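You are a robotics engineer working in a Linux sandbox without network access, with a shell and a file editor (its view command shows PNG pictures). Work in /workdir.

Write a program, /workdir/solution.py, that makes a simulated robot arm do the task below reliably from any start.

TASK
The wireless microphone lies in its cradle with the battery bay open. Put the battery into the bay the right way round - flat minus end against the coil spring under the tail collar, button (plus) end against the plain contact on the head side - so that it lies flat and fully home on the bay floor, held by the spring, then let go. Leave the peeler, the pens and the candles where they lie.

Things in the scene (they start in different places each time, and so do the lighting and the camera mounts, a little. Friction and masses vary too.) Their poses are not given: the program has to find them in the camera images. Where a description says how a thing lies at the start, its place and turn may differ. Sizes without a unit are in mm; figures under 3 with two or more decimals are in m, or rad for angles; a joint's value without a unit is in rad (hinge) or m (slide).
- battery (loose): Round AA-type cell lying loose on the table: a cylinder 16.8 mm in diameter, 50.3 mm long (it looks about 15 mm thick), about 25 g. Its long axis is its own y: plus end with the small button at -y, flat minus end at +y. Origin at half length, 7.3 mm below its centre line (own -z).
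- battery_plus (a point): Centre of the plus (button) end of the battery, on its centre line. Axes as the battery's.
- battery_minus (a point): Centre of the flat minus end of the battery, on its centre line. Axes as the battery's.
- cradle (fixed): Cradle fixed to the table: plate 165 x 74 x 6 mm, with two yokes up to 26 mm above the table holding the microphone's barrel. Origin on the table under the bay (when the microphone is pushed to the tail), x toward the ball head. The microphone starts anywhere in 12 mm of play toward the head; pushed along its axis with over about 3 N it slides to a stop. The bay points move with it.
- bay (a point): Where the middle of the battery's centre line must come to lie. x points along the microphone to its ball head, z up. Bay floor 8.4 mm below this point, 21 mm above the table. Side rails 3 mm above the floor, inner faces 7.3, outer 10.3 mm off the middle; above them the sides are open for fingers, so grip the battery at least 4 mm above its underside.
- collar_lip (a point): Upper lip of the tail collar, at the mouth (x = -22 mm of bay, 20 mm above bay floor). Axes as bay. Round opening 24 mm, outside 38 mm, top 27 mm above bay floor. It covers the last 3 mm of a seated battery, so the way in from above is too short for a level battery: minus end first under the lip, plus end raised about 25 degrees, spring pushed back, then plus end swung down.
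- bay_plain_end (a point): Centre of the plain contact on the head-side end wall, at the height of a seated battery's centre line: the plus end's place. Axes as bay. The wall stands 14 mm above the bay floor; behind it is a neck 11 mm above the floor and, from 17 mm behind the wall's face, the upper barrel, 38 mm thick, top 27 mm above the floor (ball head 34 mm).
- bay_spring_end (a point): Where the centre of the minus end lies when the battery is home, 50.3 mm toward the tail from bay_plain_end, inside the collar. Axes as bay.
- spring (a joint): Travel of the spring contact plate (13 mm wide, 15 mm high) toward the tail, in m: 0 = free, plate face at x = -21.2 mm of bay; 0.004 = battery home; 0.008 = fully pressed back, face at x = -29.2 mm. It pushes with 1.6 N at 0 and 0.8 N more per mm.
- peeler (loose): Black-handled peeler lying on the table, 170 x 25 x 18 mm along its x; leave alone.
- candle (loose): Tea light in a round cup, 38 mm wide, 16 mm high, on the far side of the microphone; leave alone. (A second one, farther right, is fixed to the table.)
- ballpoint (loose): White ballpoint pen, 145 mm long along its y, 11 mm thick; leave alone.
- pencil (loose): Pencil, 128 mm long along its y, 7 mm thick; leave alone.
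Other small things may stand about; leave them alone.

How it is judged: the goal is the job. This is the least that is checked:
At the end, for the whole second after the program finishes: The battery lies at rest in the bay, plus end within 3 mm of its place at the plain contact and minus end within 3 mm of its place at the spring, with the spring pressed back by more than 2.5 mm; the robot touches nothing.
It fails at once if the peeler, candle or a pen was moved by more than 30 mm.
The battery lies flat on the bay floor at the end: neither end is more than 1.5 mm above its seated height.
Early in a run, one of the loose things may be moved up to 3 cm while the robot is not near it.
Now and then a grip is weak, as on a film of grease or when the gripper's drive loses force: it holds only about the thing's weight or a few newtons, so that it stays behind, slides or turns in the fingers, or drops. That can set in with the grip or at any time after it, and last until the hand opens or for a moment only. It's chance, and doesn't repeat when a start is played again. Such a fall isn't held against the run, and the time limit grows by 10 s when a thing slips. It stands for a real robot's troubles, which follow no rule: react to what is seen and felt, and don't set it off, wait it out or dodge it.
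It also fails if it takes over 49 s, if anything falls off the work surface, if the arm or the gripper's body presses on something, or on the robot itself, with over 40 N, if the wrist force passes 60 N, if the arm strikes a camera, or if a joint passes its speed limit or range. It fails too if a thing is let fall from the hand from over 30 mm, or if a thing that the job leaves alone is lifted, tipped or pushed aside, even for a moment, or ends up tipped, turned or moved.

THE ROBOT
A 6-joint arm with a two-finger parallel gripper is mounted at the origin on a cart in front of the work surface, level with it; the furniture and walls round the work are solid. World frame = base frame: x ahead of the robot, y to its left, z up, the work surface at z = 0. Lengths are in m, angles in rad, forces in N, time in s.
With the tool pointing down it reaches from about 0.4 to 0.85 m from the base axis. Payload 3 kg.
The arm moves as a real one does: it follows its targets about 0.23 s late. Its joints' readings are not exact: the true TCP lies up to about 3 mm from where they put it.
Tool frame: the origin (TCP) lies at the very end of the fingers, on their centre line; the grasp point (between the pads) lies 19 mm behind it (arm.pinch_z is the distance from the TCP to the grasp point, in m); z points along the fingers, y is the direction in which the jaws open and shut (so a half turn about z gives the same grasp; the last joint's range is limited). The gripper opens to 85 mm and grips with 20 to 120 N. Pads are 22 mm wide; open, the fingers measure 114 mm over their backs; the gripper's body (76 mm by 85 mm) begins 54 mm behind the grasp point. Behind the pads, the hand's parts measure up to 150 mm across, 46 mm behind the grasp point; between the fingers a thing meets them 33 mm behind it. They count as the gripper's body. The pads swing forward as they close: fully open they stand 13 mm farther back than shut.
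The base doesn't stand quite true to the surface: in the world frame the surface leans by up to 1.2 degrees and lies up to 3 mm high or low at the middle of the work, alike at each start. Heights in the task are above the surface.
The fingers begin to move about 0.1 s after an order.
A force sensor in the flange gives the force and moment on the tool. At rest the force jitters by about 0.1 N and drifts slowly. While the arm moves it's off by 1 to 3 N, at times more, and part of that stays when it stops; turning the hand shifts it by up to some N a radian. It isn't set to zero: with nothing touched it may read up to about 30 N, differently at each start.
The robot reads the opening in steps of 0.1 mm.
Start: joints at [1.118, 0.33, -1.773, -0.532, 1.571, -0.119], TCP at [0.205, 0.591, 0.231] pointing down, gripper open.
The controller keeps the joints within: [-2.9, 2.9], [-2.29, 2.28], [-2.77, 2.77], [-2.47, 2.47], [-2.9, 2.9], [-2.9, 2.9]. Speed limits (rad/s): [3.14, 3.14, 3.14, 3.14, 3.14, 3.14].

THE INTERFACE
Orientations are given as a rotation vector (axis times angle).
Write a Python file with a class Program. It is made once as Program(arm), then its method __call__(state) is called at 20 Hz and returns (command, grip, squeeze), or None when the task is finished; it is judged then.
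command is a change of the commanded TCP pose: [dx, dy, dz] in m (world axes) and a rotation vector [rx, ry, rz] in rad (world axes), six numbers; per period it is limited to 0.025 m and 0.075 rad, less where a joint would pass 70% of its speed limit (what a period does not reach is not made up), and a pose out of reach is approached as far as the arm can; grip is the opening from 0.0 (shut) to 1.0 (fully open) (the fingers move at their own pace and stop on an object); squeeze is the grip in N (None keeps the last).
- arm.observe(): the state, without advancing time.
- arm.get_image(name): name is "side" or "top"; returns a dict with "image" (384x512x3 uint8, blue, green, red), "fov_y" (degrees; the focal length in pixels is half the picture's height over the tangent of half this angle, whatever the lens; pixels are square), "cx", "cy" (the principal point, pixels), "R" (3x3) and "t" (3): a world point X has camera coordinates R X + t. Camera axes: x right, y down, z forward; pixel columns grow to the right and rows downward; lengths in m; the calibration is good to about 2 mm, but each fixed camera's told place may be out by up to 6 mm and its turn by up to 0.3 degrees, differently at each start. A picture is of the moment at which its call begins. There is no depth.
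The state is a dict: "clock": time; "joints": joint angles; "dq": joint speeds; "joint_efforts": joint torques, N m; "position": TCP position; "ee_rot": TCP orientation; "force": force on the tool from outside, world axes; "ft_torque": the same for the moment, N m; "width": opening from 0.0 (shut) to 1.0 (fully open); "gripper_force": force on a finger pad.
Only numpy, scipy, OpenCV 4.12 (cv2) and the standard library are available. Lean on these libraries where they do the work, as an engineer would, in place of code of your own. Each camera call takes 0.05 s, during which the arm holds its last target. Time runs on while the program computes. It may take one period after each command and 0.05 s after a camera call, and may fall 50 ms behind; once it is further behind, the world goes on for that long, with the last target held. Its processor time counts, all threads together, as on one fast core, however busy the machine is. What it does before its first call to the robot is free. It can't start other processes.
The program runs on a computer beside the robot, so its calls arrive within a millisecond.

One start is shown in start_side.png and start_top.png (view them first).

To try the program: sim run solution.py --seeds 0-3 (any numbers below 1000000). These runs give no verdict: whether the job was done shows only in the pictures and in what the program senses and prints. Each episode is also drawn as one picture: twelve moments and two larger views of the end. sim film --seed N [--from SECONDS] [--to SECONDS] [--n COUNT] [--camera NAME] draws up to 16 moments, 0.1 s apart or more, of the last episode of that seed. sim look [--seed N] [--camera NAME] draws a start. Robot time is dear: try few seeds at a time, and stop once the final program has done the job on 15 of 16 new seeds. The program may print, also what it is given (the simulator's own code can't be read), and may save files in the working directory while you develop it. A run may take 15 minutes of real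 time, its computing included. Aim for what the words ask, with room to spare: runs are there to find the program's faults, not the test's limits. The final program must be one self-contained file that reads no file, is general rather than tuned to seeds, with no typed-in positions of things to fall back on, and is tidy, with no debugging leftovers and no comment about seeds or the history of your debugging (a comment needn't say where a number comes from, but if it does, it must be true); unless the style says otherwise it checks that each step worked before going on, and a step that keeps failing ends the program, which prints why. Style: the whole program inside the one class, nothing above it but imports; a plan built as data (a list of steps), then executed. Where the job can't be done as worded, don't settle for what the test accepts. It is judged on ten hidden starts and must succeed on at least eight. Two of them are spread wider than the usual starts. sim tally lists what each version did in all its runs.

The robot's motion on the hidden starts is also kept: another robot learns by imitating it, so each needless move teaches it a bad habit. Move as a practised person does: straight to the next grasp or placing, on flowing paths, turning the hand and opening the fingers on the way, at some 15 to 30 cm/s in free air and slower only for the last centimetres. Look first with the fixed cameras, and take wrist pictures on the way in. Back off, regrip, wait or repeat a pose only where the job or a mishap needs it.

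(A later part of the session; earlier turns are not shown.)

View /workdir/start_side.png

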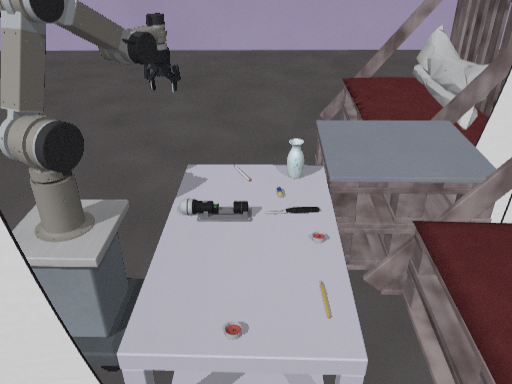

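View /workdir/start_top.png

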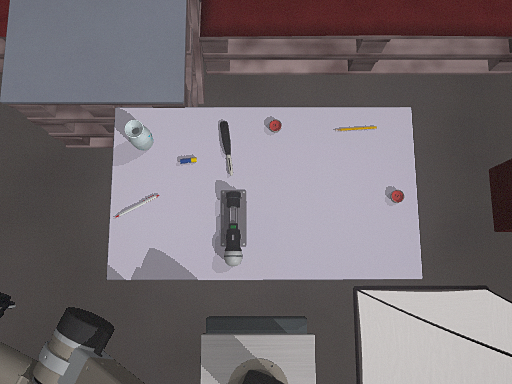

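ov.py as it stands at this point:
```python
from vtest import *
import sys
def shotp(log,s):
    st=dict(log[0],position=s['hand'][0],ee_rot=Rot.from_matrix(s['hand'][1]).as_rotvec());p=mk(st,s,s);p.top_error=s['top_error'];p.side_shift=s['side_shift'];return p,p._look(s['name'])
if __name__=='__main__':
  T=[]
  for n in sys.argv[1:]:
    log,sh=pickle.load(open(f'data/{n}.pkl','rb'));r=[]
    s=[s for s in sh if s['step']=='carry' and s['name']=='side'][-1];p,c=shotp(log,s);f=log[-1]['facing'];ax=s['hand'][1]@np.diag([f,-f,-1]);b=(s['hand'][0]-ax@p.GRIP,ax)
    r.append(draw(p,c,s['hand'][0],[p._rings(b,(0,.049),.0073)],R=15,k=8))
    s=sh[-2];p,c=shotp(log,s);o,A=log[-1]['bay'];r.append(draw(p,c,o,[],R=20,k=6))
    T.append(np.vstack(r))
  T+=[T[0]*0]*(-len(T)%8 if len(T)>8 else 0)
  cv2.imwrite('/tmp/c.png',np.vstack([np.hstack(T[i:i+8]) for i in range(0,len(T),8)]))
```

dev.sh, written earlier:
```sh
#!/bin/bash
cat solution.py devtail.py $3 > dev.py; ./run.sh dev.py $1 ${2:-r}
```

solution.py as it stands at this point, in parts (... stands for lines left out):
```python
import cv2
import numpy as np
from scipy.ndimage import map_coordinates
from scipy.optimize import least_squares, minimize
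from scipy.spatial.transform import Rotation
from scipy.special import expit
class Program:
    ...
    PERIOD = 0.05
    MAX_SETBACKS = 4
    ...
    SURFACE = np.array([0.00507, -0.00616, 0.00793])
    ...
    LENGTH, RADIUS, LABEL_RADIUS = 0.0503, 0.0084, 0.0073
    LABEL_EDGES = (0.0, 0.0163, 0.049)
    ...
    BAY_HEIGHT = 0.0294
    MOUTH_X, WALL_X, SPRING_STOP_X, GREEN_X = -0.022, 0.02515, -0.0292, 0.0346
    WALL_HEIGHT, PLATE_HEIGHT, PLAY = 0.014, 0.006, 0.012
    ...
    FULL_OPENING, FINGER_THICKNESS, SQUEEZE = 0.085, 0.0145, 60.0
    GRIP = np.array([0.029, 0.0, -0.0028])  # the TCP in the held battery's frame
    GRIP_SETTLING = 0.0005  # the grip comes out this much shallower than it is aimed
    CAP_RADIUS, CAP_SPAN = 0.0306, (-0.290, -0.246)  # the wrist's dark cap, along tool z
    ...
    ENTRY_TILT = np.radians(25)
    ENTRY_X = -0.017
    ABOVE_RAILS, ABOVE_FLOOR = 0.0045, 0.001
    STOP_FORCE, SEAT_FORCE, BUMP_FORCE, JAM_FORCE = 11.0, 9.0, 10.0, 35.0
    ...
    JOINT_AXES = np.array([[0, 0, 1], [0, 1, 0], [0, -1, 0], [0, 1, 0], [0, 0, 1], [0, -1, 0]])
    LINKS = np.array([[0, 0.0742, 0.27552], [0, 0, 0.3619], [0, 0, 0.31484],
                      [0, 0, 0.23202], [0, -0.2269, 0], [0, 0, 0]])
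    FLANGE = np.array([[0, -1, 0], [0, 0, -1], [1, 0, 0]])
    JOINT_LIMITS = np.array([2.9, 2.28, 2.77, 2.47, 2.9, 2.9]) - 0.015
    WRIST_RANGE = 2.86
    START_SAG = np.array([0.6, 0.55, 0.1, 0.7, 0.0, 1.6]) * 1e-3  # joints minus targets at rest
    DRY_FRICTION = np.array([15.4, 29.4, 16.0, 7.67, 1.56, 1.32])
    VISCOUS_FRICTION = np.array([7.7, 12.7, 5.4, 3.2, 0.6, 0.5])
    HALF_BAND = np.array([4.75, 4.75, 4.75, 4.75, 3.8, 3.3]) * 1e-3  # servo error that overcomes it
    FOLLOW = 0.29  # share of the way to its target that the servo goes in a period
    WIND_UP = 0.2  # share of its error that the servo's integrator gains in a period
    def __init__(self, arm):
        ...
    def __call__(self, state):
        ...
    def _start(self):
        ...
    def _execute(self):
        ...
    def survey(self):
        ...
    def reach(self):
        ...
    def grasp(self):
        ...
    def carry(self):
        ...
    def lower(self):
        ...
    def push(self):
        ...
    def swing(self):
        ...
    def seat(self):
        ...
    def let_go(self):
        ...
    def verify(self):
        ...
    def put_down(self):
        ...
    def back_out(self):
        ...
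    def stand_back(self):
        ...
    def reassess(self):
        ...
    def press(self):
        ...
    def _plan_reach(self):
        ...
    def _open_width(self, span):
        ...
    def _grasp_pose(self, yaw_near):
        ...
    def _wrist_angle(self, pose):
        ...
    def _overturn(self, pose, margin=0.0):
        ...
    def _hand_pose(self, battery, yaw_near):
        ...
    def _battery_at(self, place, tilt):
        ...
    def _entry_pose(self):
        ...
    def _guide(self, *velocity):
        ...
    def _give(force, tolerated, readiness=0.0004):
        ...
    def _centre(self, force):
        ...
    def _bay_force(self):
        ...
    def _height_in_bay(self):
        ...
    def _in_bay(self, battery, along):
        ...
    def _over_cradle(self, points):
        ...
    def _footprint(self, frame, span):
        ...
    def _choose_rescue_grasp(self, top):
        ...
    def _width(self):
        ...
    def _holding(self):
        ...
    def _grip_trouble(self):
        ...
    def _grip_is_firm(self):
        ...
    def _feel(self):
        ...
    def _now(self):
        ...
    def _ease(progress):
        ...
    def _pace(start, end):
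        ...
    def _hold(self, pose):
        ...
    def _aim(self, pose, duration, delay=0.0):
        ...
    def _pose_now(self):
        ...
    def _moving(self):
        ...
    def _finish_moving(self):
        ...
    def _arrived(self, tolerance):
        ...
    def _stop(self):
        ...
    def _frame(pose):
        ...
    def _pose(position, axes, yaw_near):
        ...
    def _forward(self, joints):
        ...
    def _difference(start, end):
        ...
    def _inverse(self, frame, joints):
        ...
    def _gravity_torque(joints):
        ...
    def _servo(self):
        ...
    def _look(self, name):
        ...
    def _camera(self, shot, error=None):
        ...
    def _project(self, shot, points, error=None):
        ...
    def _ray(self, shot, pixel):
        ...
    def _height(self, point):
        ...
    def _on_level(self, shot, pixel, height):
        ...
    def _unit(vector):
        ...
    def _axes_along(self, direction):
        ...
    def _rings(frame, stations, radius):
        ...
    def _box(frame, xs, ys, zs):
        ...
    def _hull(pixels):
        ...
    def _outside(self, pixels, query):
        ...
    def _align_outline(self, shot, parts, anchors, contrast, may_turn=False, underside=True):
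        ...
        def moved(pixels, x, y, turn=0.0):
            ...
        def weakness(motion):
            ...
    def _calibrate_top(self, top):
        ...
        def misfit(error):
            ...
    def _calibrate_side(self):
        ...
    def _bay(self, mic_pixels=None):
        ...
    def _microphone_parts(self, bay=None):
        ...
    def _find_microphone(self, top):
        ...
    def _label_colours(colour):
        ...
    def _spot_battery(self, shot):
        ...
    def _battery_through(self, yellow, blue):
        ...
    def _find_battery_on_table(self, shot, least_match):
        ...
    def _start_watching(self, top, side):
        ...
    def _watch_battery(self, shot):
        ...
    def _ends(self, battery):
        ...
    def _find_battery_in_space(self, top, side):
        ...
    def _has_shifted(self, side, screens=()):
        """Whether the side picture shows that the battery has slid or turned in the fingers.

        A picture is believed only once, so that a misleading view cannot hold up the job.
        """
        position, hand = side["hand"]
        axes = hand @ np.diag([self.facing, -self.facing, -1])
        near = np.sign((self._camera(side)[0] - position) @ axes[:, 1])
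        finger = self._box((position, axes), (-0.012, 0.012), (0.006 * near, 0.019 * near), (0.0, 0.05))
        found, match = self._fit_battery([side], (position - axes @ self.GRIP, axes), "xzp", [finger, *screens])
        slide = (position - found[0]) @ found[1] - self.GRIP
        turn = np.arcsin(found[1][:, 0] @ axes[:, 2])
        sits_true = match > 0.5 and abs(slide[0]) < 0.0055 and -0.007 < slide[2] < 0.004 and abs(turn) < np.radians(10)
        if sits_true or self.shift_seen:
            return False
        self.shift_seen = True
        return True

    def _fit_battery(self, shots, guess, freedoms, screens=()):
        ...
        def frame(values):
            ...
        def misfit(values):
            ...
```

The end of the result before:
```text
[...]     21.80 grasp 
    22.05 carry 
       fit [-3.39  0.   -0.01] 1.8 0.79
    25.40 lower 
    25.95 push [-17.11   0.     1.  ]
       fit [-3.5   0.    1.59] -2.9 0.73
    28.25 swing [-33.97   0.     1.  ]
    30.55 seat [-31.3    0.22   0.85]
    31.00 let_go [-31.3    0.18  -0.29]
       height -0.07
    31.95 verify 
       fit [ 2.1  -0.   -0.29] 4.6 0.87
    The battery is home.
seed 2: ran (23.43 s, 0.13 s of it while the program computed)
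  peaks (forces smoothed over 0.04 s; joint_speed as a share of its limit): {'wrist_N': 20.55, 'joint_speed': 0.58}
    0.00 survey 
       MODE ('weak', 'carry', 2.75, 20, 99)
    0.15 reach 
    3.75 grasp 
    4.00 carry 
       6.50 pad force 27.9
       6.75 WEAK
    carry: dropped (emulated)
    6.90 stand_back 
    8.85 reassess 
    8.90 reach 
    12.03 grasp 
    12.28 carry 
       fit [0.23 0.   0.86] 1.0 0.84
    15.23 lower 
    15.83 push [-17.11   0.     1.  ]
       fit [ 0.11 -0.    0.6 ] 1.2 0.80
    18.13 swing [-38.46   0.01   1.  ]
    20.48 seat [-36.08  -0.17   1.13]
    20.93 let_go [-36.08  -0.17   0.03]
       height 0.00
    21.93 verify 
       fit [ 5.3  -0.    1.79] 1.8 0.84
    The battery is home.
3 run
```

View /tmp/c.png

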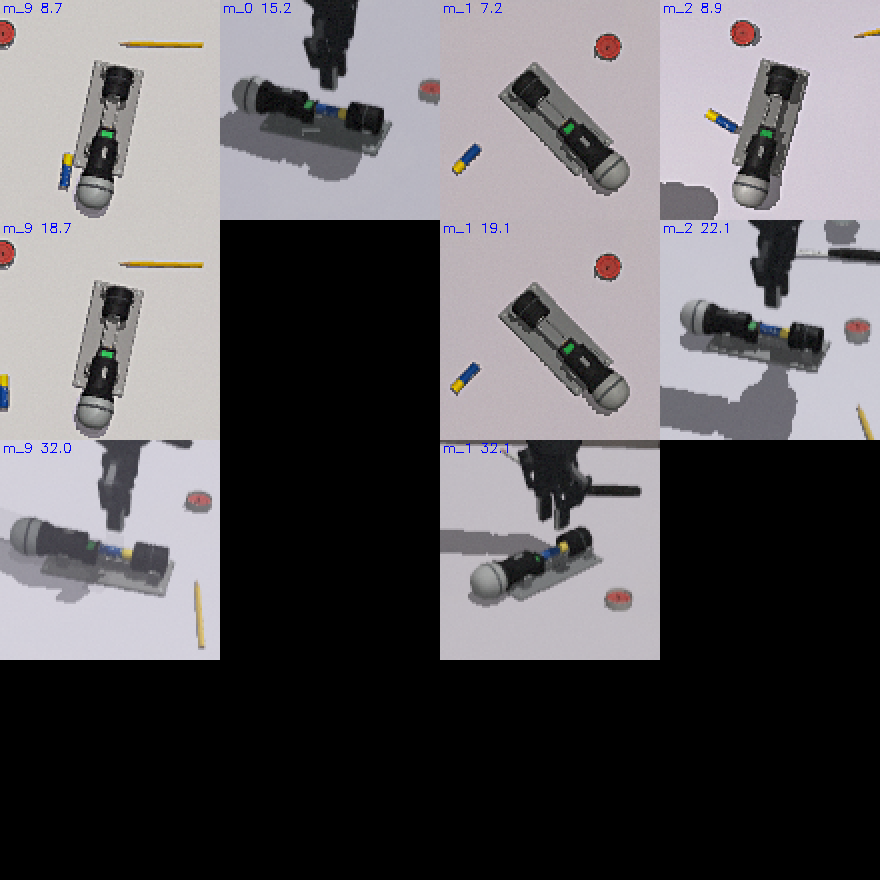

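```bash
cd /workdir; cat > ih.py <<'E'
from ov import *
import glob
T=[]
for n in sys.argv[1:]:
  log,sh=pickle.load(open(f'data/{n}.pkl','rb'))
  for s in sh:
    if s['step'] in('carry',) and s['name']=='side':
        p,c=shotp(log,s);f=p.facing=[l for l in log if l['clock']>=s['t_']-.06][0]['facing'];ax=s['hand'][1]@np.diag([f,-f,-1]);g=(s['hand'][0]-ax@p.GRIP,ax)
        near=np.sign((p._camera(c)[0]-s['hand'][0])@ax[:,1]);fin=p._box((s['hand'][0],ax),(-0.012,0.012),(0.006*near,0.019*near),(0.0,0.05))
        F,m=p._fit_battery([c],g,'xzp',[fin]);view=p._unit(p._camera(c)[0]-s['hand'][0])@ax
        print(n,'%.1f'%s['t_'],'view',view,'slide',((s['hand'][0]-F[0])@F[1]-p.GRIP)*1e3,'%.1f %.2f'%(np.degrees(F[1][:,0]@ax[:,2]),m),'ends px',(p._project(c,p._ends(F))-p._project(c,p._ends(g))).ravel())
        T.append(draw(p,c,s['hand'][0],[p._rings(g,(0,.049),.0073),fin],R=18,k=8))
T=T[:12];T+=[T[0]*0]*(-len(T)%6);cv2.imwrite('/tmp/c.png',np.vstack([np.hstack(T[i:i+6]) for i in range(0,len(T),6)]))
E
python3 ih.py m_1 r_1 r_8 m_8 m_11 r_11 m_7 m_14 r_6 m_0 m_2 m_3 m_5 m_10 m_12 m_13
```

View /tmp/c.png

```text
m_1 12.4 view [0.73 0.57 0.37] slide [ 6.66  0.   -0.78] -9.9 0.87 ends px [ 1.63 -2.45  1.35  0.19]
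m_1 24.4 view [0.72 0.59 0.36] slide [ 3.3  -0.   -0.23] 1.8 0.79 ends px [ 0.71  0.09  0.86 -0.43]
r_1 7.2 view [0.73 0.57 0.37] slide [ 3.64  0.   -1.58] -5.5 0.89 ends px [ 0.97 -1.62  0.76 -0.16]
r_8 7.0 view [0.58 0.73 0.36] slide [ 0.78 -0.   -2.41] -1.6 0.77 ends px [ 0.36 -1.02  0.28 -0.6 ]
m_8 13.0 view [0.52 0.77 0.36] slide [-0.49  0.    4.17] 4.8 0.75 ends px [-0.59  2.04 -0.29  0.75]
m_8 22.6 view [0.52 0.78 0.36] slide [-0.55  0.   -0.46] -0.7 0.74 ends px [-0.12 -0.24 -0.16 -0.05]
m_11 16.0 view [-0.44  0.62  0.65] slide [ 2.06  0.   -2.13] 1.9 0.90 ends px [ 0.67  0.2   0.77 -0.28]
r_11 6.5 view [-0.32  0.7   0.63] slide [-0.26  0.   -4.  ] 3.5 0.93 ends px [ 0.2  -0.59  0.43 -1.44]
r_11 18.2 view [-0.32  0.7   0.64] slide [ 0.12  0.   -3.89] 3.9 0.92 ends px [ 0.3  -0.42  0.56 -1.35]
m_7 11.4 view [-0.29  0.78  0.55] slide [ 0.22 -0.   -3.9 ] 4.2 0.83 ends px [ 0.31 -0.38  0.58 -1.37]
m_14 8.0 view [0.32 0.85 0.42] slide [-0.61  0.   -0.3 ] 0.7 0.85 ends px [-0.19 -0.01 -0.14 -0.2 ]
r_6 7.3 view [0.21 0.85 0.48] slide [ 2.13  0.   -0.67] -0.3 0.86 ends px [ 0.8  -0.16  0.79 -0.07]
m_0 7.7 view [-0.27  0.75  0.6 ] slide [-1.44  0.   -0.77] 1.5 0.89 ends px [-0.45 -0.24 -0.35 -0.61]
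m_2 14.2 view [-0.06  0.81  0.58] slide [-0.29 -0.   -0.92] 1.0 0.84 ends px [-0.05 -0.15  0.01 -0.39]
m_3 12.7 view [0.09 0.86 0.5 ] slide [-0.5  -0.    1.02] 0.1 0.82 ends px [-0.26  0.26 -0.25  0.25]
m_5 6.7 view [0.11 0.85 0.52] slide [-1.9   0.   -1.53] 0.7 0.81 ends px [-0.53 -0.5  -0.5  -0.67]
m_10 23.1 view [0.01 0.81 0.59] slide [-0.02  0.   -0.7 ] 2.6 0.89 ends px [-0.03  0.21  0.25 -0.49]
m_12 22.4 view [-0.23  0.77  0.59] slide [ 0.73 -0.   -3.63] 5.4 0.85 ends px [ 0.47 -0.03  0.92 -1.35]
m_13 24.7 view [-0.12  0.81  0.57] slide [ 0.3  -0.   -0.97] 0.9 0.85 ends px [ 0.16 -0.11  0.22 -0.35]
```

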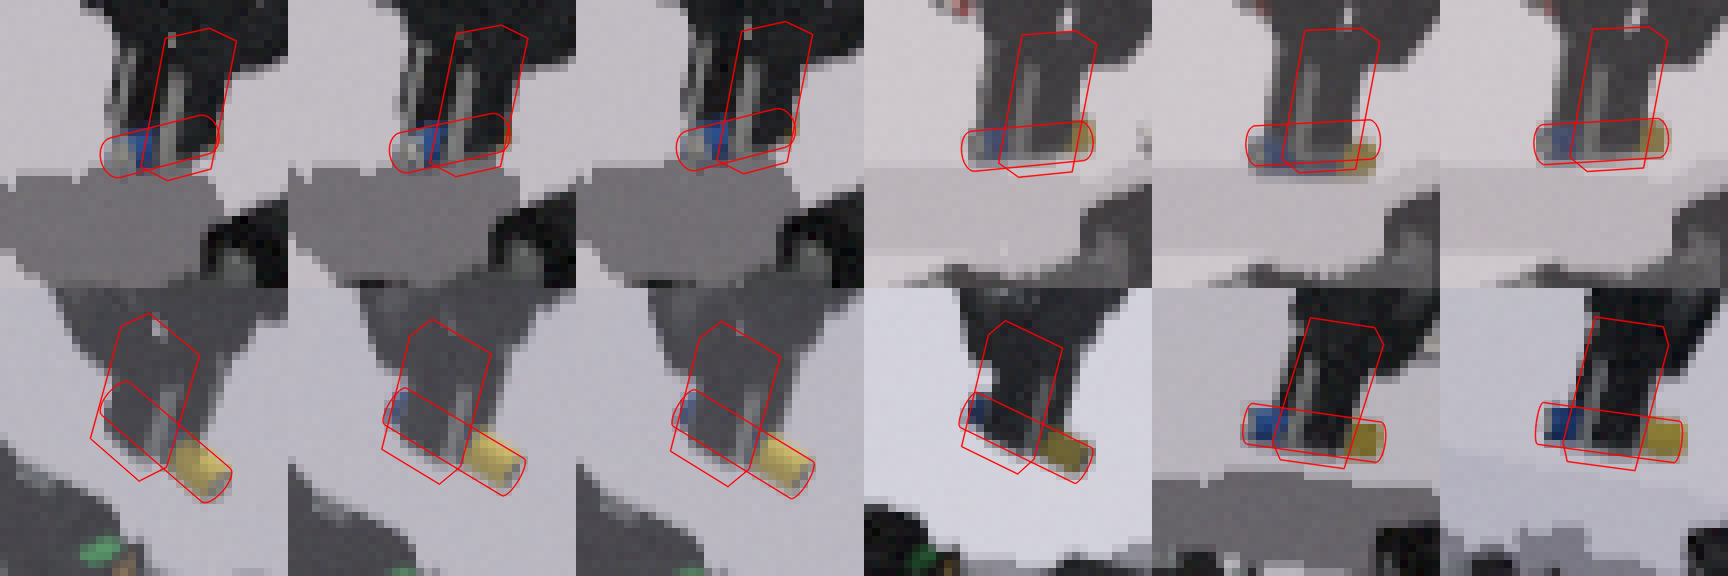

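```bash
cd /workdir; python3 - <<'E'
from ov import *
import glob
R=[]
for n in sorted(glob.glob('data/[mr]_*.pkl')):
  log,sh=pickle.load(open(n,'rb'))
  for s in sh:
    if s['step'] in('carry','push') and s['name']=='side':
        p,c=shotp(log,s);l=[l for l in log if l['clock']>=s['t_']-.06][0];f=p.facing=l['facing'];ax=s['hand'][1]@np.diag([f,-f,-1]);g=(s['hand'][0]-ax@p.GRIP,ax)
        view=p._unit(p._camera(c)[0]-s['hand'][0])@ax;near=np.sign(view[1]);fin=[p._box((s['hand'][0],ax),(-0.012,0.012),(0.006*near,0.019*near),(0.0,0.05))]
        if s['step']=='push': o,A=l['bay'];fin+=p._microphone_parts((o+A[:,0]*(l['place'][0]+.0292),A))[:1]
        F,m=p._fit_battery([c],g,'xzp',fin);k=.045 if view[0]>0 else .01
        d=np.linalg.norm(p._project(c,F[0]+k*F[1][:,0])-p._project(c,g[0]+k*g[1][:,0]))
        weak=min([x['gripper_force'] for x in log if s['t_']-5<x['clock']<s['t_'] and x['step'] in('carry','lower','push')][2:])
        R.append((round(d,2),n[5:-4],s['step'],round(m,2),round(weak)))
R.sort(reverse=True);print(len(R),R[:14],sorted(r[3] for r in R)[:4])
E
```

```text
53 [(np.float64(1.98), 'm_4', 'push', np.float64(0.77), 58), (np.float64(1.41), 'r_7', 'carry', np.float64(0.8), 26), (np.float64(1.38), 'm_1', 'carry', np.float64(0.87), 59), (np.float64(1.26), 'r_7', 'carry', np.float64(0.83), 59), (np.float64(1.26), 'r_7', 'carry', np.float64(0.81), 59), (np.float64(1.26), 'r_7', 'carry', np.float64(0.79), 59), (np.float64(1.26), 'r_7', 'carry', np.float64(0.78), 59), (np.float64(1.19), 'm_7', 'push', np.float64(0.64), 59), (np.float64(1.02), 'r_5', 'carry', np.float64(0.82), 59), (np.float64(0.95), 'm_8', 'carry', np.float64(0.75), 1), (np.float64(0.93), 'm_15', 'carry', np.float64(0.84), 59), (np.float64(0.93), 'm_1', 'carry', np.float64(0.79), 59), (np.float64(0.89), 'm_1', 'push', np.float64(0.73), 59), (np.float64(0.88), 'r_4', 'carry', np.float64(0.82), 59)] [np.float64(0.64), np.float64(0.66), np.float64(0.73), np.float64(0.73)]
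```

```bash
cd /workdir; python3 - <<'E'
s=open('solution.py').read()
i=s.index("        near = np.sign((self._camera(side)[0]");j=s.index("        self.shift_seen = True")
s=s[:i]+'''        expected = position - axes @ self.GRIP, axes
        toward_plus, near, _ = np.sign((self._camera(side)[0] - position) @ axes)
        finger = self._box((position, axes), (-0.012, 0.012), (0.006 * near, 0.019 * near), (0.0, 0.05))
        found, match = self._fit_battery([side], expected, "xzp", [finger, *screens])
        # Only the end that faces the camera is sure to be in view.
        stub = 0.045 if toward_plus > 0 else 0.01
        seen, due = (self._project(side, origin + stub * turn[:, 0]) for origin, turn in (found, expected))
        if self.shift_seen or (match > 0.45 and np.linalg.norm(seen - due) < 1.8):
            return False
'''+s[j:]
open('solution.py','w').write(s)
E
sed -n 1,470p solution.py; ./dev.sh 102,103,105,106,117,120,125,129 r probe.py | grep -v -e drawn -e KEY -e printed -e survey -e grasp
```

```text
import cv2
import numpy as np
from scipy.ndimage import map_coordinates
from scipy.optimize import least_squares, minimize
from scipy.spatial.transform import Rotation
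from scipy.special import expit


class Program:
    """Put the battery into the microphone's bay, minus end first.

    A frame is a pair (origin, rotation matrix). The battery's frame has its origin at the
    middle of the minus face, x toward the plus end and z up. A pose of the hand is the vector
    (x, y, z, tilt about world x, tilt about world y, yaw), with the yaw not wrapped.
    """

    PERIOD = 0.05
    MAX_SETBACKS = 4

    # The work surface, z = a + b x + c y, measured by touch; it is alike at each start.
    SURFACE = np.array([0.00507, -0.00616, 0.00793])

    # Battery: the label is yellow at the flat minus end and blue up to the button.
    LENGTH, RADIUS, LABEL_RADIUS = 0.0503, 0.0084, 0.0073
    LABEL_EDGES = (0.0, 0.0163, 0.049)

    # Microphone, in the bay's frame.
    BAY_HEIGHT = 0.0294
    MOUTH_X, WALL_X, SPRING_STOP_X, GREEN_X = -0.022, 0.02515, -0.0292, 0.0346
    WALL_HEIGHT, PLATE_HEIGHT, PLAY = 0.014, 0.006, 0.012

    # Hand.
    FULL_OPENING, FINGER_THICKNESS, SQUEEZE = 0.085, 0.0145, 60.0
    GRIP = np.array([0.029, 0.0, -0.0028])  # the TCP in the held battery's frame
    GRIP_SETTLING = 0.0005  # the grip comes out this much shallower than it is aimed
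    CAP_RADIUS, CAP_SPAN = 0.0306, (-0.290, -0.246)  # the wrist's dark cap, along tool z

    # Insertion.
    ENTRY_TILT = np.radians(25)
    ENTRY_X = -0.017
    ABOVE_RAILS, ABOVE_FLOOR = 0.0045, 0.001
    STOP_FORCE, SEAT_FORCE, BUMP_FORCE, JAM_FORCE = 11.0, 9.0, 10.0, 35.0

    # Arm, identified from its readings.
    JOINT_AXES = np.array([[0, 0, 1], [0, 1, 0], [0, -1, 0], [0, 1, 0], [0, 0, 1], [0, -1, 0]])
    LINKS = np.array([[0, 0.0742, 0.27552], [0, 0, 0.3619], [0, 0, 0.31484],
                      [0, 0, 0.23202], [0, -0.2269, 0], [0, 0, 0]])
    FLANGE = np.array([[0, -1, 0], [0, 0, -1], [1, 0, 0]])
    JOINT_LIMITS = np.array([2.9, 2.28, 2.77, 2.47, 2.9, 2.9]) - 0.015
    WRIST_RANGE = 2.86
    START_SAG = np.array([0.6, 0.55, 0.1, 0.7, 0.0, 1.6]) * 1e-3  # joints minus targets at rest
    DRY_FRICTION = np.array([15.4, 29.4, 16.0, 7.67, 1.56, 1.32])
    VISCOUS_FRICTION = np.array([7.7, 12.7, 5.4, 3.2, 0.6, 0.5])
    HALF_BAND = np.array([4.75, 4.75, 4.75, 4.75, 3.8, 3.3]) * 1e-3  # servo error that overcomes it
    FOLLOW = 0.29  # share of the way to its target that the servo goes in a period
    WIND_UP = 0.2  # share of its error that the servo's integrator gains in a period

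    def __init__(self, arm):
        cv2.setNumThreads(1)
        self.arm = arm
        self.job = None
        self.up = self._unit(np.r_[-self.SURFACE[1:], 1.0])

        # A step returns None if it worked, or else what went wrong; then its remedy takes the
        # place of the rest of the plan.
        self.fetch = [self.reach, self.grasp]
        self.bring = [self.carry, self.lower]
        self.insert = [self.push, self.swing, self.seat, self.let_go, self.verify]
        self.start_over = [self.let_go, self.stand_back, self.reassess]
        self.plan = [self.survey] + self.fetch + self.bring + self.insert
        self.remedies = {
            self.survey: list(self.plan),
            self.reach: self.start_over,
            self.grasp: self.start_over,
            self.carry: [self.put_down] + self.start_over,
            self.lower: self.start_over,
            self.push: [self.back_out] + self.start_over,
            self.swing: [self.back_out] + self.start_over,
            self.seat: self.start_over,
            self.verify: [self.stand_back, self.reassess],
            self.put_down: self.start_over,
            self.reassess: [self.stand_back, self.reassess],
            self.press: self.start_over,
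        }

    def __call__(self, state):
        self.state = state
        if self.job is None:
            self._start()
            self.job = self._execute()
        self._feel()
        if next(self.job, "over") == "over":
            return None
        return self._servo(), self.opening / self.FULL_OPENING, self.SQUEEZE

    def _start(self):
        joints = self.state["joints"] - self.START_SAG
        self.aimed = self.wanted = self.followed = joints
        self.sent = [joints, joints]
        self.sent_at = self.state["clock"] - self.PERIOD
        self.band_side = np.zeros(6)
        self.delicate = False
        self._hold(self._pose(*self._forward(joints)[:2], joints[0] - joints[5]))
        self.opening = self.FULL_OPENING
        self.in_air = True
        self.bias = np.r_[np.zeros(3), self.state["force"]]
        self.bias_spread = np.diag([9.0] * 3 + [100.0] * 3)
        self.cap_views = []
        self.top_error = np.zeros(6)
        self.side_shift = np.zeros(2)
        self.on_table = True
        self.span = 2 * self.RADIUS  # of what is to go between the pads
        self.shift_seen = False
        self.mic_pixels = None

    def _execute(self):
        setbacks = 0
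        while self.plan:
            self.step = self.plan.pop(0)
            trouble = yield from self.step()
            if trouble:
                print(f"{self.step.__name__}: {trouble}")
                setbacks += 1
                if setbacks > self.MAX_SETBACKS:
                    print("Giving up: the job keeps failing.")
                    return
                self._stop()
                self.plan = list(self.remedies[self.step])
        print("The battery is home.")

    # ------------------------------------------------------------------ steps of the job

    def survey(self):
        """Find the microphone and the battery before moving."""
        top, side = self._look("top"), self._look("side")
        yield
        if not self._find_microphone(top):
            return "the microphone is not to be seen"
        self.first_side, self.first_mic_pixels = side, self.mic_pixels
        if not self._start_watching(top, side):
            return "the battery is not to be seen"

    def reach(self):
        """Go to the battery; on the way, watch it and calibrate the top camera on the wrist."""
        self.in_air = True
        looks = self._plan_reach()
        while not self._arrived(0.001):
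            if looks and self._now() >= looks[0][0]:
                shot = self._look(looks.pop(0)[1])
                if shot["name"] == "top":
                    self._calibrate_top(shot)
                if self.on_table:
                    self._watch_battery(shot)
                target = self._grasp_pose(self.goal[5])
                distance, turn = np.linalg.norm(target[:3] - self.goal[:3]), abs(target[5] - self.goal[5])
                duration = 0.25 + 10 * distance + turn
                if self._now() + duration < self.straddle_time:
                    self._aim(target, min(2 * duration, self.straddle_time - self._now()))
                else:
                    self._hold(self._pose_now())
                    looks = self._plan_reach()
            if np.linalg.norm(self.force) > self.BUMP_FORCE:
                return "the hand bumped into something"
            yield

    def grasp(self):
        """Close on the battery; open and close once more if the grip feels weak."""
        self.in_air = False
        ready = self.opening
        for opening, limit in ((0.0, 0.6), (ready, 0.3), (0.0, 0.6)):
            self.opening = opening
            deadline = self._now() + limit
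            while self._now() < deadline:
                yield
                if opening == 0.0 and self._holding() and self._grip_is_firm():
                    if self.on_table:
                        self.free_spot = self.goal
                    return None
            if opening == 0.0 and not self._holding():
                return "the fingers missed the battery"
        return "the grip stays weak"

    def carry(self):
        """Lift the battery, take it over the bay and tilt it, checking how it sits in the hand."""
        entry = self._entry_pose()
        over = np.r_[entry[:2], entry[2] + 0.042, self.goal[3:5], entry[5]]
        lift = np.r_[self.goal[:2], over[2], self.goal[3:]]
        travel = max(self._pace(lift, over), 1.0)
        self._aim(lift, 0.8)
        self._aim(over, travel, delay=0.35)
        self._aim(np.r_[over[:3], entry[3:]], 1.3, delay=travel - 0.6)
        self._aim(entry, 0.9, delay=travel + 0.25)
        start = self._now()
        looks = [(start + travel - 0.25, "top"), (start + travel + 0.35, "side")]
        while not self._arrived(0.0012):
            self.in_air = self._now() > start + 0.7
            if looks and self._now() >= looks[0][0]:
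                name = looks.pop(0)[1]
                shot = self._look(name)
                if name == "top":
                    self._calibrate_top(shot)
                    self._aim(self._entry_pose(), 0.4)
                    self._calibrate_side()
                elif self._has_shifted(shot):
                    return "the battery has shifted in the fingers"
            if trouble := self._grip_trouble():
                return trouble
            if self.in_air and np.linalg.norm(self.force) > self.BUMP_FORCE:
                return "the battery bumped into something"
            yield

    def lower(self):
        """Feel the minus end down between the rails."""
        self.place = np.array([self.ENTRY_X, 0.0, self.ABOVE_RAILS])
        self.tilt = self.ENTRY_TILT
        self.in_air = False
        deadline = self._now() + 2.8
        while True:
            force = self._bay_force()
            if self.place[2] <= self.ABOVE_FLOOR and np.abs(force[1:]).max() < 3.0:
                return None
            if self._now() > deadline:
                return "the battery does not go between the rails"
            sink = np.clip(0.002 * (3.5 - force[2]), -0.002, 0.007)
            sink = min(sink, (self.place[2] - self.ABOVE_FLOOR + 1e-6) / self.PERIOD)
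            if trouble := self._guide(0.0, self._centre(force), -sink):
                return trouble
            yield

    def push(self):
        """Slide under the lip until microphone and spring are both at their stops."""
        self.in_air = False
        start, sprung = self._now(), []
        while True:
            force = self._bay_force()
            if force[0] > self.STOP_FORCE:
                break
            if self.place[0] < self.SPRING_STOP_X - self.PLAY - 0.004:
                return "the spring's stop is not felt"
            if force[0] > 4.0:
                sprung.append(self.place[0])
            self.tilt = min(self.tilt + 0.15 * self.PERIOD, self.ENTRY_TILT)
            speed = np.clip(0.003 * (8.5 - force[0]), 0.003, 0.014) * self._ease((self._now() - start + 0.1) / 0.4)
            if trouble := self._guide(-speed, self._centre(force), self._give(force[2], 3.5)):
                return trouble
            yield
        if not sprung or sprung[0] - self.place[0] < 0.003:
            return "something other than the spring stops the battery"
        origin, axes = self._bay()
        pushed = origin + axes[:, 0] * (self.place[0] - self.SPRING_STOP_X), axes
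        if self._has_shifted(self._look("side"), self._microphone_parts(pushed)[:1]):
            return "the battery has shifted in the fingers"

    def swing(self):
        """Swing the plus end down past the wall, then let the spring come most of the way back."""
        start_tilt, progress, duration = self.tilt, 0.0, 2.2
        deadline = self._now() + 2 * duration
        past_wall = None
        while progress < 1.0:
            force = self._bay_force()
            if self._now() > deadline:
                return "the plus end does not pass the wall"
            progress += self.PERIOD / duration * np.clip((14.0 - force[2]) / 6.0, 0.0, 1.0)
            self.tilt = start_tilt * (1.0 - self._ease(progress))
            if self.tilt > np.radians(9):
                along = np.clip(0.0004 * (force[0] - self.STOP_FORCE), -0.002, 0.003)
            else:
                past_wall = past_wall or progress
                along = 0.002 / ((1.0 - past_wall) * duration)
            if trouble := self._guide(along, self._centre(force), self._give(force[2], 7.0)):
                return trouble
            yield

    def seat(self):
        """Press the battery onto the floor."""
        deadline = self._now() + 4.0
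        while self._bay_force()[2] < self.SEAT_FORCE or abs(self._bay_force()[1]) > 3.5:
            force = self._bay_force()
            if self._height_in_bay() - self.GRIP[2] < -0.0015:
                break
            if self._now() > deadline:
                return "the battery does not settle between the rails"
            sink = np.clip(0.0006 * (self.SEAT_FORCE + 2.0 - force[2]), -0.002, 0.003)
            if trouble := self._guide(0.0, self._centre(force), -sink):
                return trouble
            yield
        self.floor_felt = -0.0014 < self._height_in_bay() - self.GRIP[2] < 0.0008

    def let_go(self):
        """Open the fingers and draw them clear."""
        self.in_air = False
        self.delicate = False
        was_holding = self._holding()
        self.opening = self._open_width(self.span)
        if was_holding:
            deadline = self._now() + 0.4
            while self._width() < self.span + 0.003 and self._now() < deadline:
                yield
        away = -self._frame(self.goal)[1][:, 2]
        rise = max(0.085 - self._height(self.goal[:3]), 0.0) / away[2]
        if rise > 0.005:
            self._aim(self.goal + np.r_[rise * away, 0, 0, 0], 0.8)
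        yield from self._finish_moving()

    def verify(self):
        """Check in the side picture that the battery lies level in the bay."""
        yield
        origin, axes = self._bay()
        home = (origin + axes[:, 0] * (self.place[0] + 0.002), axes)
        side = self._look("side")
        found, match = self._fit_battery([side], home, "xzp", self._microphone_parts())
        centre = self._in_bay(found, self.LENGTH / 2)
        pitch = np.arcsin(found[1][:, 0] @ axes[:, 2])
        if match < 0.5 or abs(centre[2] - 0.001) > 0.004 or abs(pitch) > np.radians(9):
            return "the battery is not seen lying in the bay"
        if not self.floor_felt:
            print("verify: the floor was not felt where it should be")
            self.plan = [self.press, self.let_go]

    # ------------------------------------------------------------------ steps after a mishap

    def put_down(self):
        """Lay a badly held battery on a free spot of the table."""
        if not self._holding():
            return None
        height = max(self.goal[2], self._bay()[0][2] + 0.06)
        raised = np.r_[self.goal[:2], height, self.goal[3:]]
        over = np.r_[self.free_spot[:2], height, self.free_spot[3:]]
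        if not self.on_table:
            over[5] += self._wrist_angle(over) - self._wrist_angle(raised)
        rise = 0.2 + 8 * (height - self.goal[2])
        travel = self._pace(raised, over)
        self._aim(raised, rise)
        self._aim(over, travel, delay=rise / 2)
        self._aim(np.r_[over[:2], self.free_spot[2] + 0.028, over[3:]], 0.7, delay=rise / 2 + travel - 0.2)
        while self._moving() and self._holding():
            if np.linalg.norm(self.force) > 2 * self.BUMP_FORCE:
                return "the battery is caught on something"
            yield
        self._hold(self._pose_now())
        self.in_air, self.delicate = False, True
        while self._height(self.goal[:3]) > 0.002 and self.force[2] < 3.0 and self._holding():
            speed = 0.02 if self._height(self.goal[:3]) > 0.012 else 0.01
            self._hold(self.goal - [0, 0, speed * self.PERIOD, 0, 0, 0])
            yield
        self._stop()

    def back_out(self):
        """Ease the spring off, so that it cannot shoot the battery out once that is let go."""
        if self.tilt < np.radians(15):
            return None
        limit = self.place[0] + 0.01
        while self._holding() and self._bay_force()[0] > 1.5 and self.place[0] < limit:
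            self.tilt = min(self.tilt + 0.2 * self.PERIOD, self.ENTRY_TILT)
            if self._guide(0.012, 0.0, self._give(self._bay_force()[2], 3.0)):
                break
            yield

    def stand_back(self):
        """Swing the arm aside so that the top camera sees the battery and the microphone."""
        self.in_air = True
        spots = [self.goal[:3], self._bay()[0]]
        side = self._look("side")
        if (pixels := self._spot_battery(side)) is not None:
            spots.append(self._on_level(side, pixels[1], self.RADIUS))
        bearing = min(max(np.arctan2(y, x) for x, y, _ in spots) + 0.4, 1.2)
        yaw = np.clip(self.goal[5], bearing - 2.8, bearing + 2.5)
        aside = np.array([0.55 * np.cos(bearing), 0.55 * np.sin(bearing), 0.14, 0, 0, yaw])
        self._aim(aside, self._pace(self.goal, aside))
        yield from self._finish_moving()

    def reassess(self):
        """See where the battery has got to, and plan the rest of the job from there."""
        yield
        top, side = self._look("top"), self._look("side")
        self._find_microphone(top)
        self._calibrate_side()
        found = self._find_battery_in_space(top, side)
        if found is None:
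            return "the battery is not to be seen"
        self.battery, self.on_table, self.span = found, False, 2 * self.RADIUS
        minus, plus = self._in_bay(found, 0.0), self._in_bay(found, self.LENGTH)
        in_bay = (max(abs(minus[1]), abs(plus[1])) < 0.006 and minus[2] < 0.004
                  and -0.035 < minus[0] < 0.0 < plus[0])
        if in_bay and plus[2] < 0.011:
            self.place = np.array([minus[0] - 0.002, 0.0, 0.0])
            self.plan = [self.press, self.let_go]
        elif in_bay:
            # It leans from the floor onto the wall.
            self.tilt = np.arctan2(self.WALL_HEIGHT, self.WALL_X - minus[0] - 0.003)
            self.place = np.array([minus[0] - self.RADIUS * np.sin(self.tilt), 0.0, 0.0])
            self.battery = self._battery_at(self.place, self.tilt)
            self.place[2] = self.ABOVE_FLOOR
            self.plan = self.fetch + self.insert
        elif self._over_cradle(self._footprint(found, 2 * self.RADIUS)).any():
            self._choose_rescue_grasp(top)
            self.plan = self.fetch + [self.put_down] + self.start_over
        elif self._start_watching(top, side):
            self.plan = self.fetch + self.bring + self.insert
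        else:
            return "the battery does not lie flat on the table"

    def press(self):
        """Press a battery that is caught between spring and wall flat, with the shut fingers."""
        self.in_air, self.opening = True, 0.0
        origin, axes = self._bay()
        middle = origin + axes[:, 0] * (self.place[0] + 0.03) + axes[:, 1] * self.place[1]
        options = [self._pose(middle + 0.02 * self.up, axes @ np.diag([sign, -sign, -1]), self.goal[5])
                   for sign in (1, -1)]
        start = min(options, key=lambda pose: abs(pose[5] - self.goal[5]) + 9 * self._overturn(pose))
        over = np.r_[start[:2], start[2] + 0.03, start[3:]]
        travel = self._pace(self.goal, over)
        self._aim(over, travel)
        self._aim(start, 0.7, delay=travel - 0.3)
        yield from self._finish_moving()
        self.in_air, self.delicate = False, True
        while self._bay_force()[2] < 14.0 and self._height_in_bay() > self.RADIUS - 0.003:
            speed = 0.004 if self._height_in_bay() < self.RADIUS + 0.003 else 0.008
            self._hold(self.goal - np.r_[speed * self.PERIOD * self.up, 0, 0, 0])
            yield
        self._stop()
        if not -0.002 < self._height_in_bay() - self.RADIUS < 0.0006:
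            return "the battery does not go flat"

    # ------------------------------------------------------------------ grasp and insertion

    def _plan_reach(self):
        """Choose the grasp that turns the wrist least, set off, and give the times for looking."""
        options = []
        for self.facing in (1, -1):
            for turn in (-np.pi, np.pi):
                exact = self._hand_pose(self.battery, turn)
                pick = self._grasp_pose(turn)
                for entry_turn in (-np.pi, np.pi):
                    entry = self._hand_pose(self._battery_at(np.zeros(3), 0.0), entry_turn)
                    skew = abs(pick[5] - exact[5])
                    cost = (0.6 * abs(pick[5] - self.goal[5]) + abs(entry[5] - pick[5]) + 15 * skew
                            + 100 * self._overturn(entry, margin=0.15))
                    options.append((cost, self.facing, pick[5], entry[5], skew))
        _, self.facing, yaw, self.bay_yaw, skew = min(options)
        self.opening = self._open_width(self.span) + 0.03 * skew
        target = self._grasp_pose(yaw)
        upward = np.r_[self.battery[1][:, 2], 0, 0, 0]
        height = np.clip(self.goal[2] - target[2], 0.04, 0.09)
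        travel = self._pace(self.goal, target + height * upward)
        descent = 0.45 + 9 * height
        descent_start = travel - 0.4 * min(descent, travel)
        self._aim(target + height * upward, travel)
        self._aim(target + 0.014 * upward, descent, delay=descent_start)
        self._aim(target, 0.7, delay=descent_start + descent - 0.3)
        self.straddle_time = self._now() + descent_start + descent - 0.1
        looks = (-0.8, "top"), (-0.15, "top"), (0.2, "side")
        return [(self._now() + travel + offset, name) for offset, name in looks if travel > max(0.3 - offset, 0.8)]

    def _open_width(self, span):
        return 1.25 * span + 0.007

    def _grasp_pose(self, yaw_near):
        """The hand on the battery; where the wrist cannot turn so far, the pads align it."""
        pose = self._hand_pose(self.battery, yaw_near)
        pose[2] -= self.GRIP_SETTLING
        pose[5] += np.sign(self._wrist_angle(pose)) * self._overturn(pose)
        return pose

    def _wrist_angle(self, pose):
        bearing = np.arctan2(pose[1], pose[0]) - np.arcsin(self.LINKS[0, 1] / np.hypot(*pose[:2]))
        return bearing - pose[5]

    def _overturn(self, pose, margin=0.0):
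        return max(abs(self._wrist_angle(pose)) + margin - self.WRIST_RANGE, 0.0)
seed 102: ran (34.22 s, 0.17 s of it while the program computed)
  peaks (forces smoothed over 0.04 s; joint_speed as a share of its limit): {'wrist_N': 16.79, 'joint_speed': 0.43}
    0.15 reach 
    3.90 carry 
       fit [-4.4   0.    2.66] -0.3 0.81
    8.00 lower 
    8.55 push [-17.11   0.     1.  ]
       fit [-2.08 -0.    1.07] -5.7 0.29
    push: the battery has shifted in the fingers
    11.05 back_out 
    11.95 let_go [-26.77   0.02   1.34]
    12.90 stand_back 
    14.35 reassess 
    14.40 reach 
    17.51 push [-20.83   0.     1.  ]
       fit [ 1.98 -0.   -1.44] -4.8 0.39
    19.26 swing [-33.08   0.     1.17]
    21.56 seat [-30.63  -0.03   1.11]
    22.06 let_go [-30.63  -0.03  -0.15]
       height -0.17
    23.06 verify 
       fit [1.03 0.   2.79] -2.1 0.79
       PROBE plus,minus above seated [-1.32 -0.63]
    The battery is home.
seed 103: ran (27.2 s)
  peaks (forces smoothed over 0.04 s; joint_speed as a share of its limit): {'wrist_N': 18.58, 'joint_speed': 0.31}
    0.15 reach 
    4.20 carry 
       fit [-2.09 -0.    0.06] -0.5 0.84
    9.10 lower 
    9.65 push [-17.11   0.     1.  ]
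       fit [-3.37 -0.    0.7 ] -2.8 0.88
    12.35 swing [-38.84  -0.04   1.03]
    14.65 seat [-36.43   0.03   0.92]
    15.10 let_go [-36.43   0.02  -0.2 ]
       height -0.00
    16.05 verify 
       fit [ 0.03 -0.    0.5 ] -1.2 0.86
       PROBE plus,minus above seated [-1.39 -0.73]
    The battery is home.
seed 105: ran (25.65 s)
  peaks (forces smoothed over 0.04 s; joint_speed as a share of its limit): {'wrist_N': 18.69, 'joint_speed': 0.38}
    0.15 reach 
    4.20 carry 
       fit [ 0.07 -0.    1.18] 0.8 0.81
    8.10 lower 
    8.65 push [-17.11   0.     1.  ]
       fit [-1.71 -0.    0.46] 0.2 0.84
    10.70 swing [-35.36  -0.     1.  ]
    13.05 seat [-33.    -0.3    1.05]
    13.55 let_go [-33.   -0.3  -0.2]
       height -0.21
    14.50 verify 
       fit [1.42 0.   1.08] -0.7 0.86
       PROBE plus,minus above seated [-1.28 -0.73]
    The battery is home.
seed 106: ran (38.85 s, 0.15 s of it while the program computed)
  peaks (forces smoothed over 0.04 s; joint_speed as a share of its limit): {'wrist_N': 26.2, 'joint_speed': 0.45}
    0.15 reach 
    5.60 carry 
       fit [-0.36  0.    1.24] 0.5 0.82
       8.15 pad force 17.9
    8.20 lower 
       8.20 pad force 4.1
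    lower: the battery does not go between the rails
    11.05 let_go [-17.     0.73   4.79]
    12.05 stand_back 
    13.70 reassess 
    13.75 reach 
    17.14 push [-19.48   0.     1.  ]
       17.54 pad force 19.7
       fit [-0.08  0.   -0.48] -11.2 0.85
    19.99 swing [-44.44  -0.23   1.05]
    22.84 seat [-40.8   -0.67   2.75]
    22.94 let_go [-40.8   -0.67   2.68]
       height 3.27
    23.94 verify 
       fit [ 1.9 -0.   2.5] -2.2 0.86
    verify: the floor was not felt where it should be
       PROBE plus,minus above seated [-0.9  -0.48]
    33.49 press 
    36.59 let_go [-40.8   -0.67   2.68]
       height -0.69
    The battery is home.
seed 117: ran (26.95 s)
  peaks (forces smoothed over 0.04 s; joint_speed as a share of its limit): {'wrist_N': 18.01, 'joint_speed': 0.38}
    0.15 reach 
    3.65 carry 
       fit [ 1.78  0.   -0.36] 1.2 0.92
    9.10 lower 
    9.70 push [-17.11   0.     1.  ]
       fit [0.91 0.   2.05] -9.3 0.87
    12.10 swing [-39.59  -0.     1.  ]
    14.40 seat [-37.17   0.24   0.96]
    14.85 let_go [-37.17   0.22  -0.17]
       height -0.18
    15.80 verify 
       fit [ 4.99 -0.    0.37] 2.3 0.87
       PROBE plus,minus above seated [-1.5  -0.73]
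    The battery is home.
seed 120: ran (27.65 s)
  peaks (forces smoothed over 0.04 s; joint_speed as a share of its limit): {'wrist_N': 16.69, 'joint_speed': 0.37}
    0.15 reach 
    4.90 carry 
       fit [-2.11 -0.   -0.83] 0.4 0.88
    9.75 lower 
    10.30 push [-17.11   0.     1.  ]
       fit [-2.85 -0.   -0.58] -0.3 0.64
    12.50 swing [-34.26  -0.57   1.17]
    14.80 seat [-32.33  -0.5    1.2 ]
    15.85 let_go [-32.33  -2.23  -0.57]
       height -0.16
    16.80 verify 
       fit [ 1.14 -0.    0.32] 0.4 0.89
       PROBE plus,minus above seated [-1.08 -0.48]
    The battery is home.
seed 125: ran (26.15 s)
  peaks (forces smoothed over 0.04 s; joint_speed as a share of its limit): {'wrist_N': 20.18, 'joint_speed': 0.37}
    0.15 reach 
    4.50 carry 
       fit [-0.76  0.    0.63] -1.4 0.81
    8.60 lower 
    9.15 push [-17.11   0.     1.  ]
       fit [-2.09 -0.    0.52] -1.1 0.80
    11.05 swing [-31.31   0.     1.05]
    13.45 seat [-29.05   0.02   1.23]
    13.95 let_go [-29.05   0.02  -0.05]
       height -0.13
    14.90 verify 
       fit [ 1.94 -0.    1.38] 0.5 0.87
       PROBE plus,minus above seated [-1.26 -0.81]
    The battery is home.
seed 129: ran (33.8 s, 0.25 s of it while the program computed)
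  peaks (forces smoothed over 0.04 s; joint_speed as a share of its limit): {'wrist_N': 20.03, 'joint_speed': 0.24}
    0.15 reach 
    4.40 carry 
       fit [-8.49  0.    0.06] -6.8 0.73
    7.00 lower 
    7.60 push [-17.11   0.     1.  ]
       fit [-4.16  0.    0.23] 0.6 0.42
    push: the battery has shifted in the fingers
    10.00 back_out 
    10.90 let_go [-29.17  -0.13   1.09]
    11.90 stand_back 
    13.35 reassess 
    13.40 reach 
    16.50 push [-20.57   0.     1.  ]
       fit [-2.22  0.    1.2 ] -5.1 0.69
    18.20 swing [-33.66  -0.01   1.37]
    20.50 seat [-30.99  -0.04   1.25]
    21.55 let_go [-30.99  -1.14  -1.15]
       height -0.01
    22.50 verify 
       fit [ 4.11 -0.   -1.12] 2.3 0.75
       PROBE plus,minus above seated [-1.25 -0.86]
    The battery is home.
8 run
```

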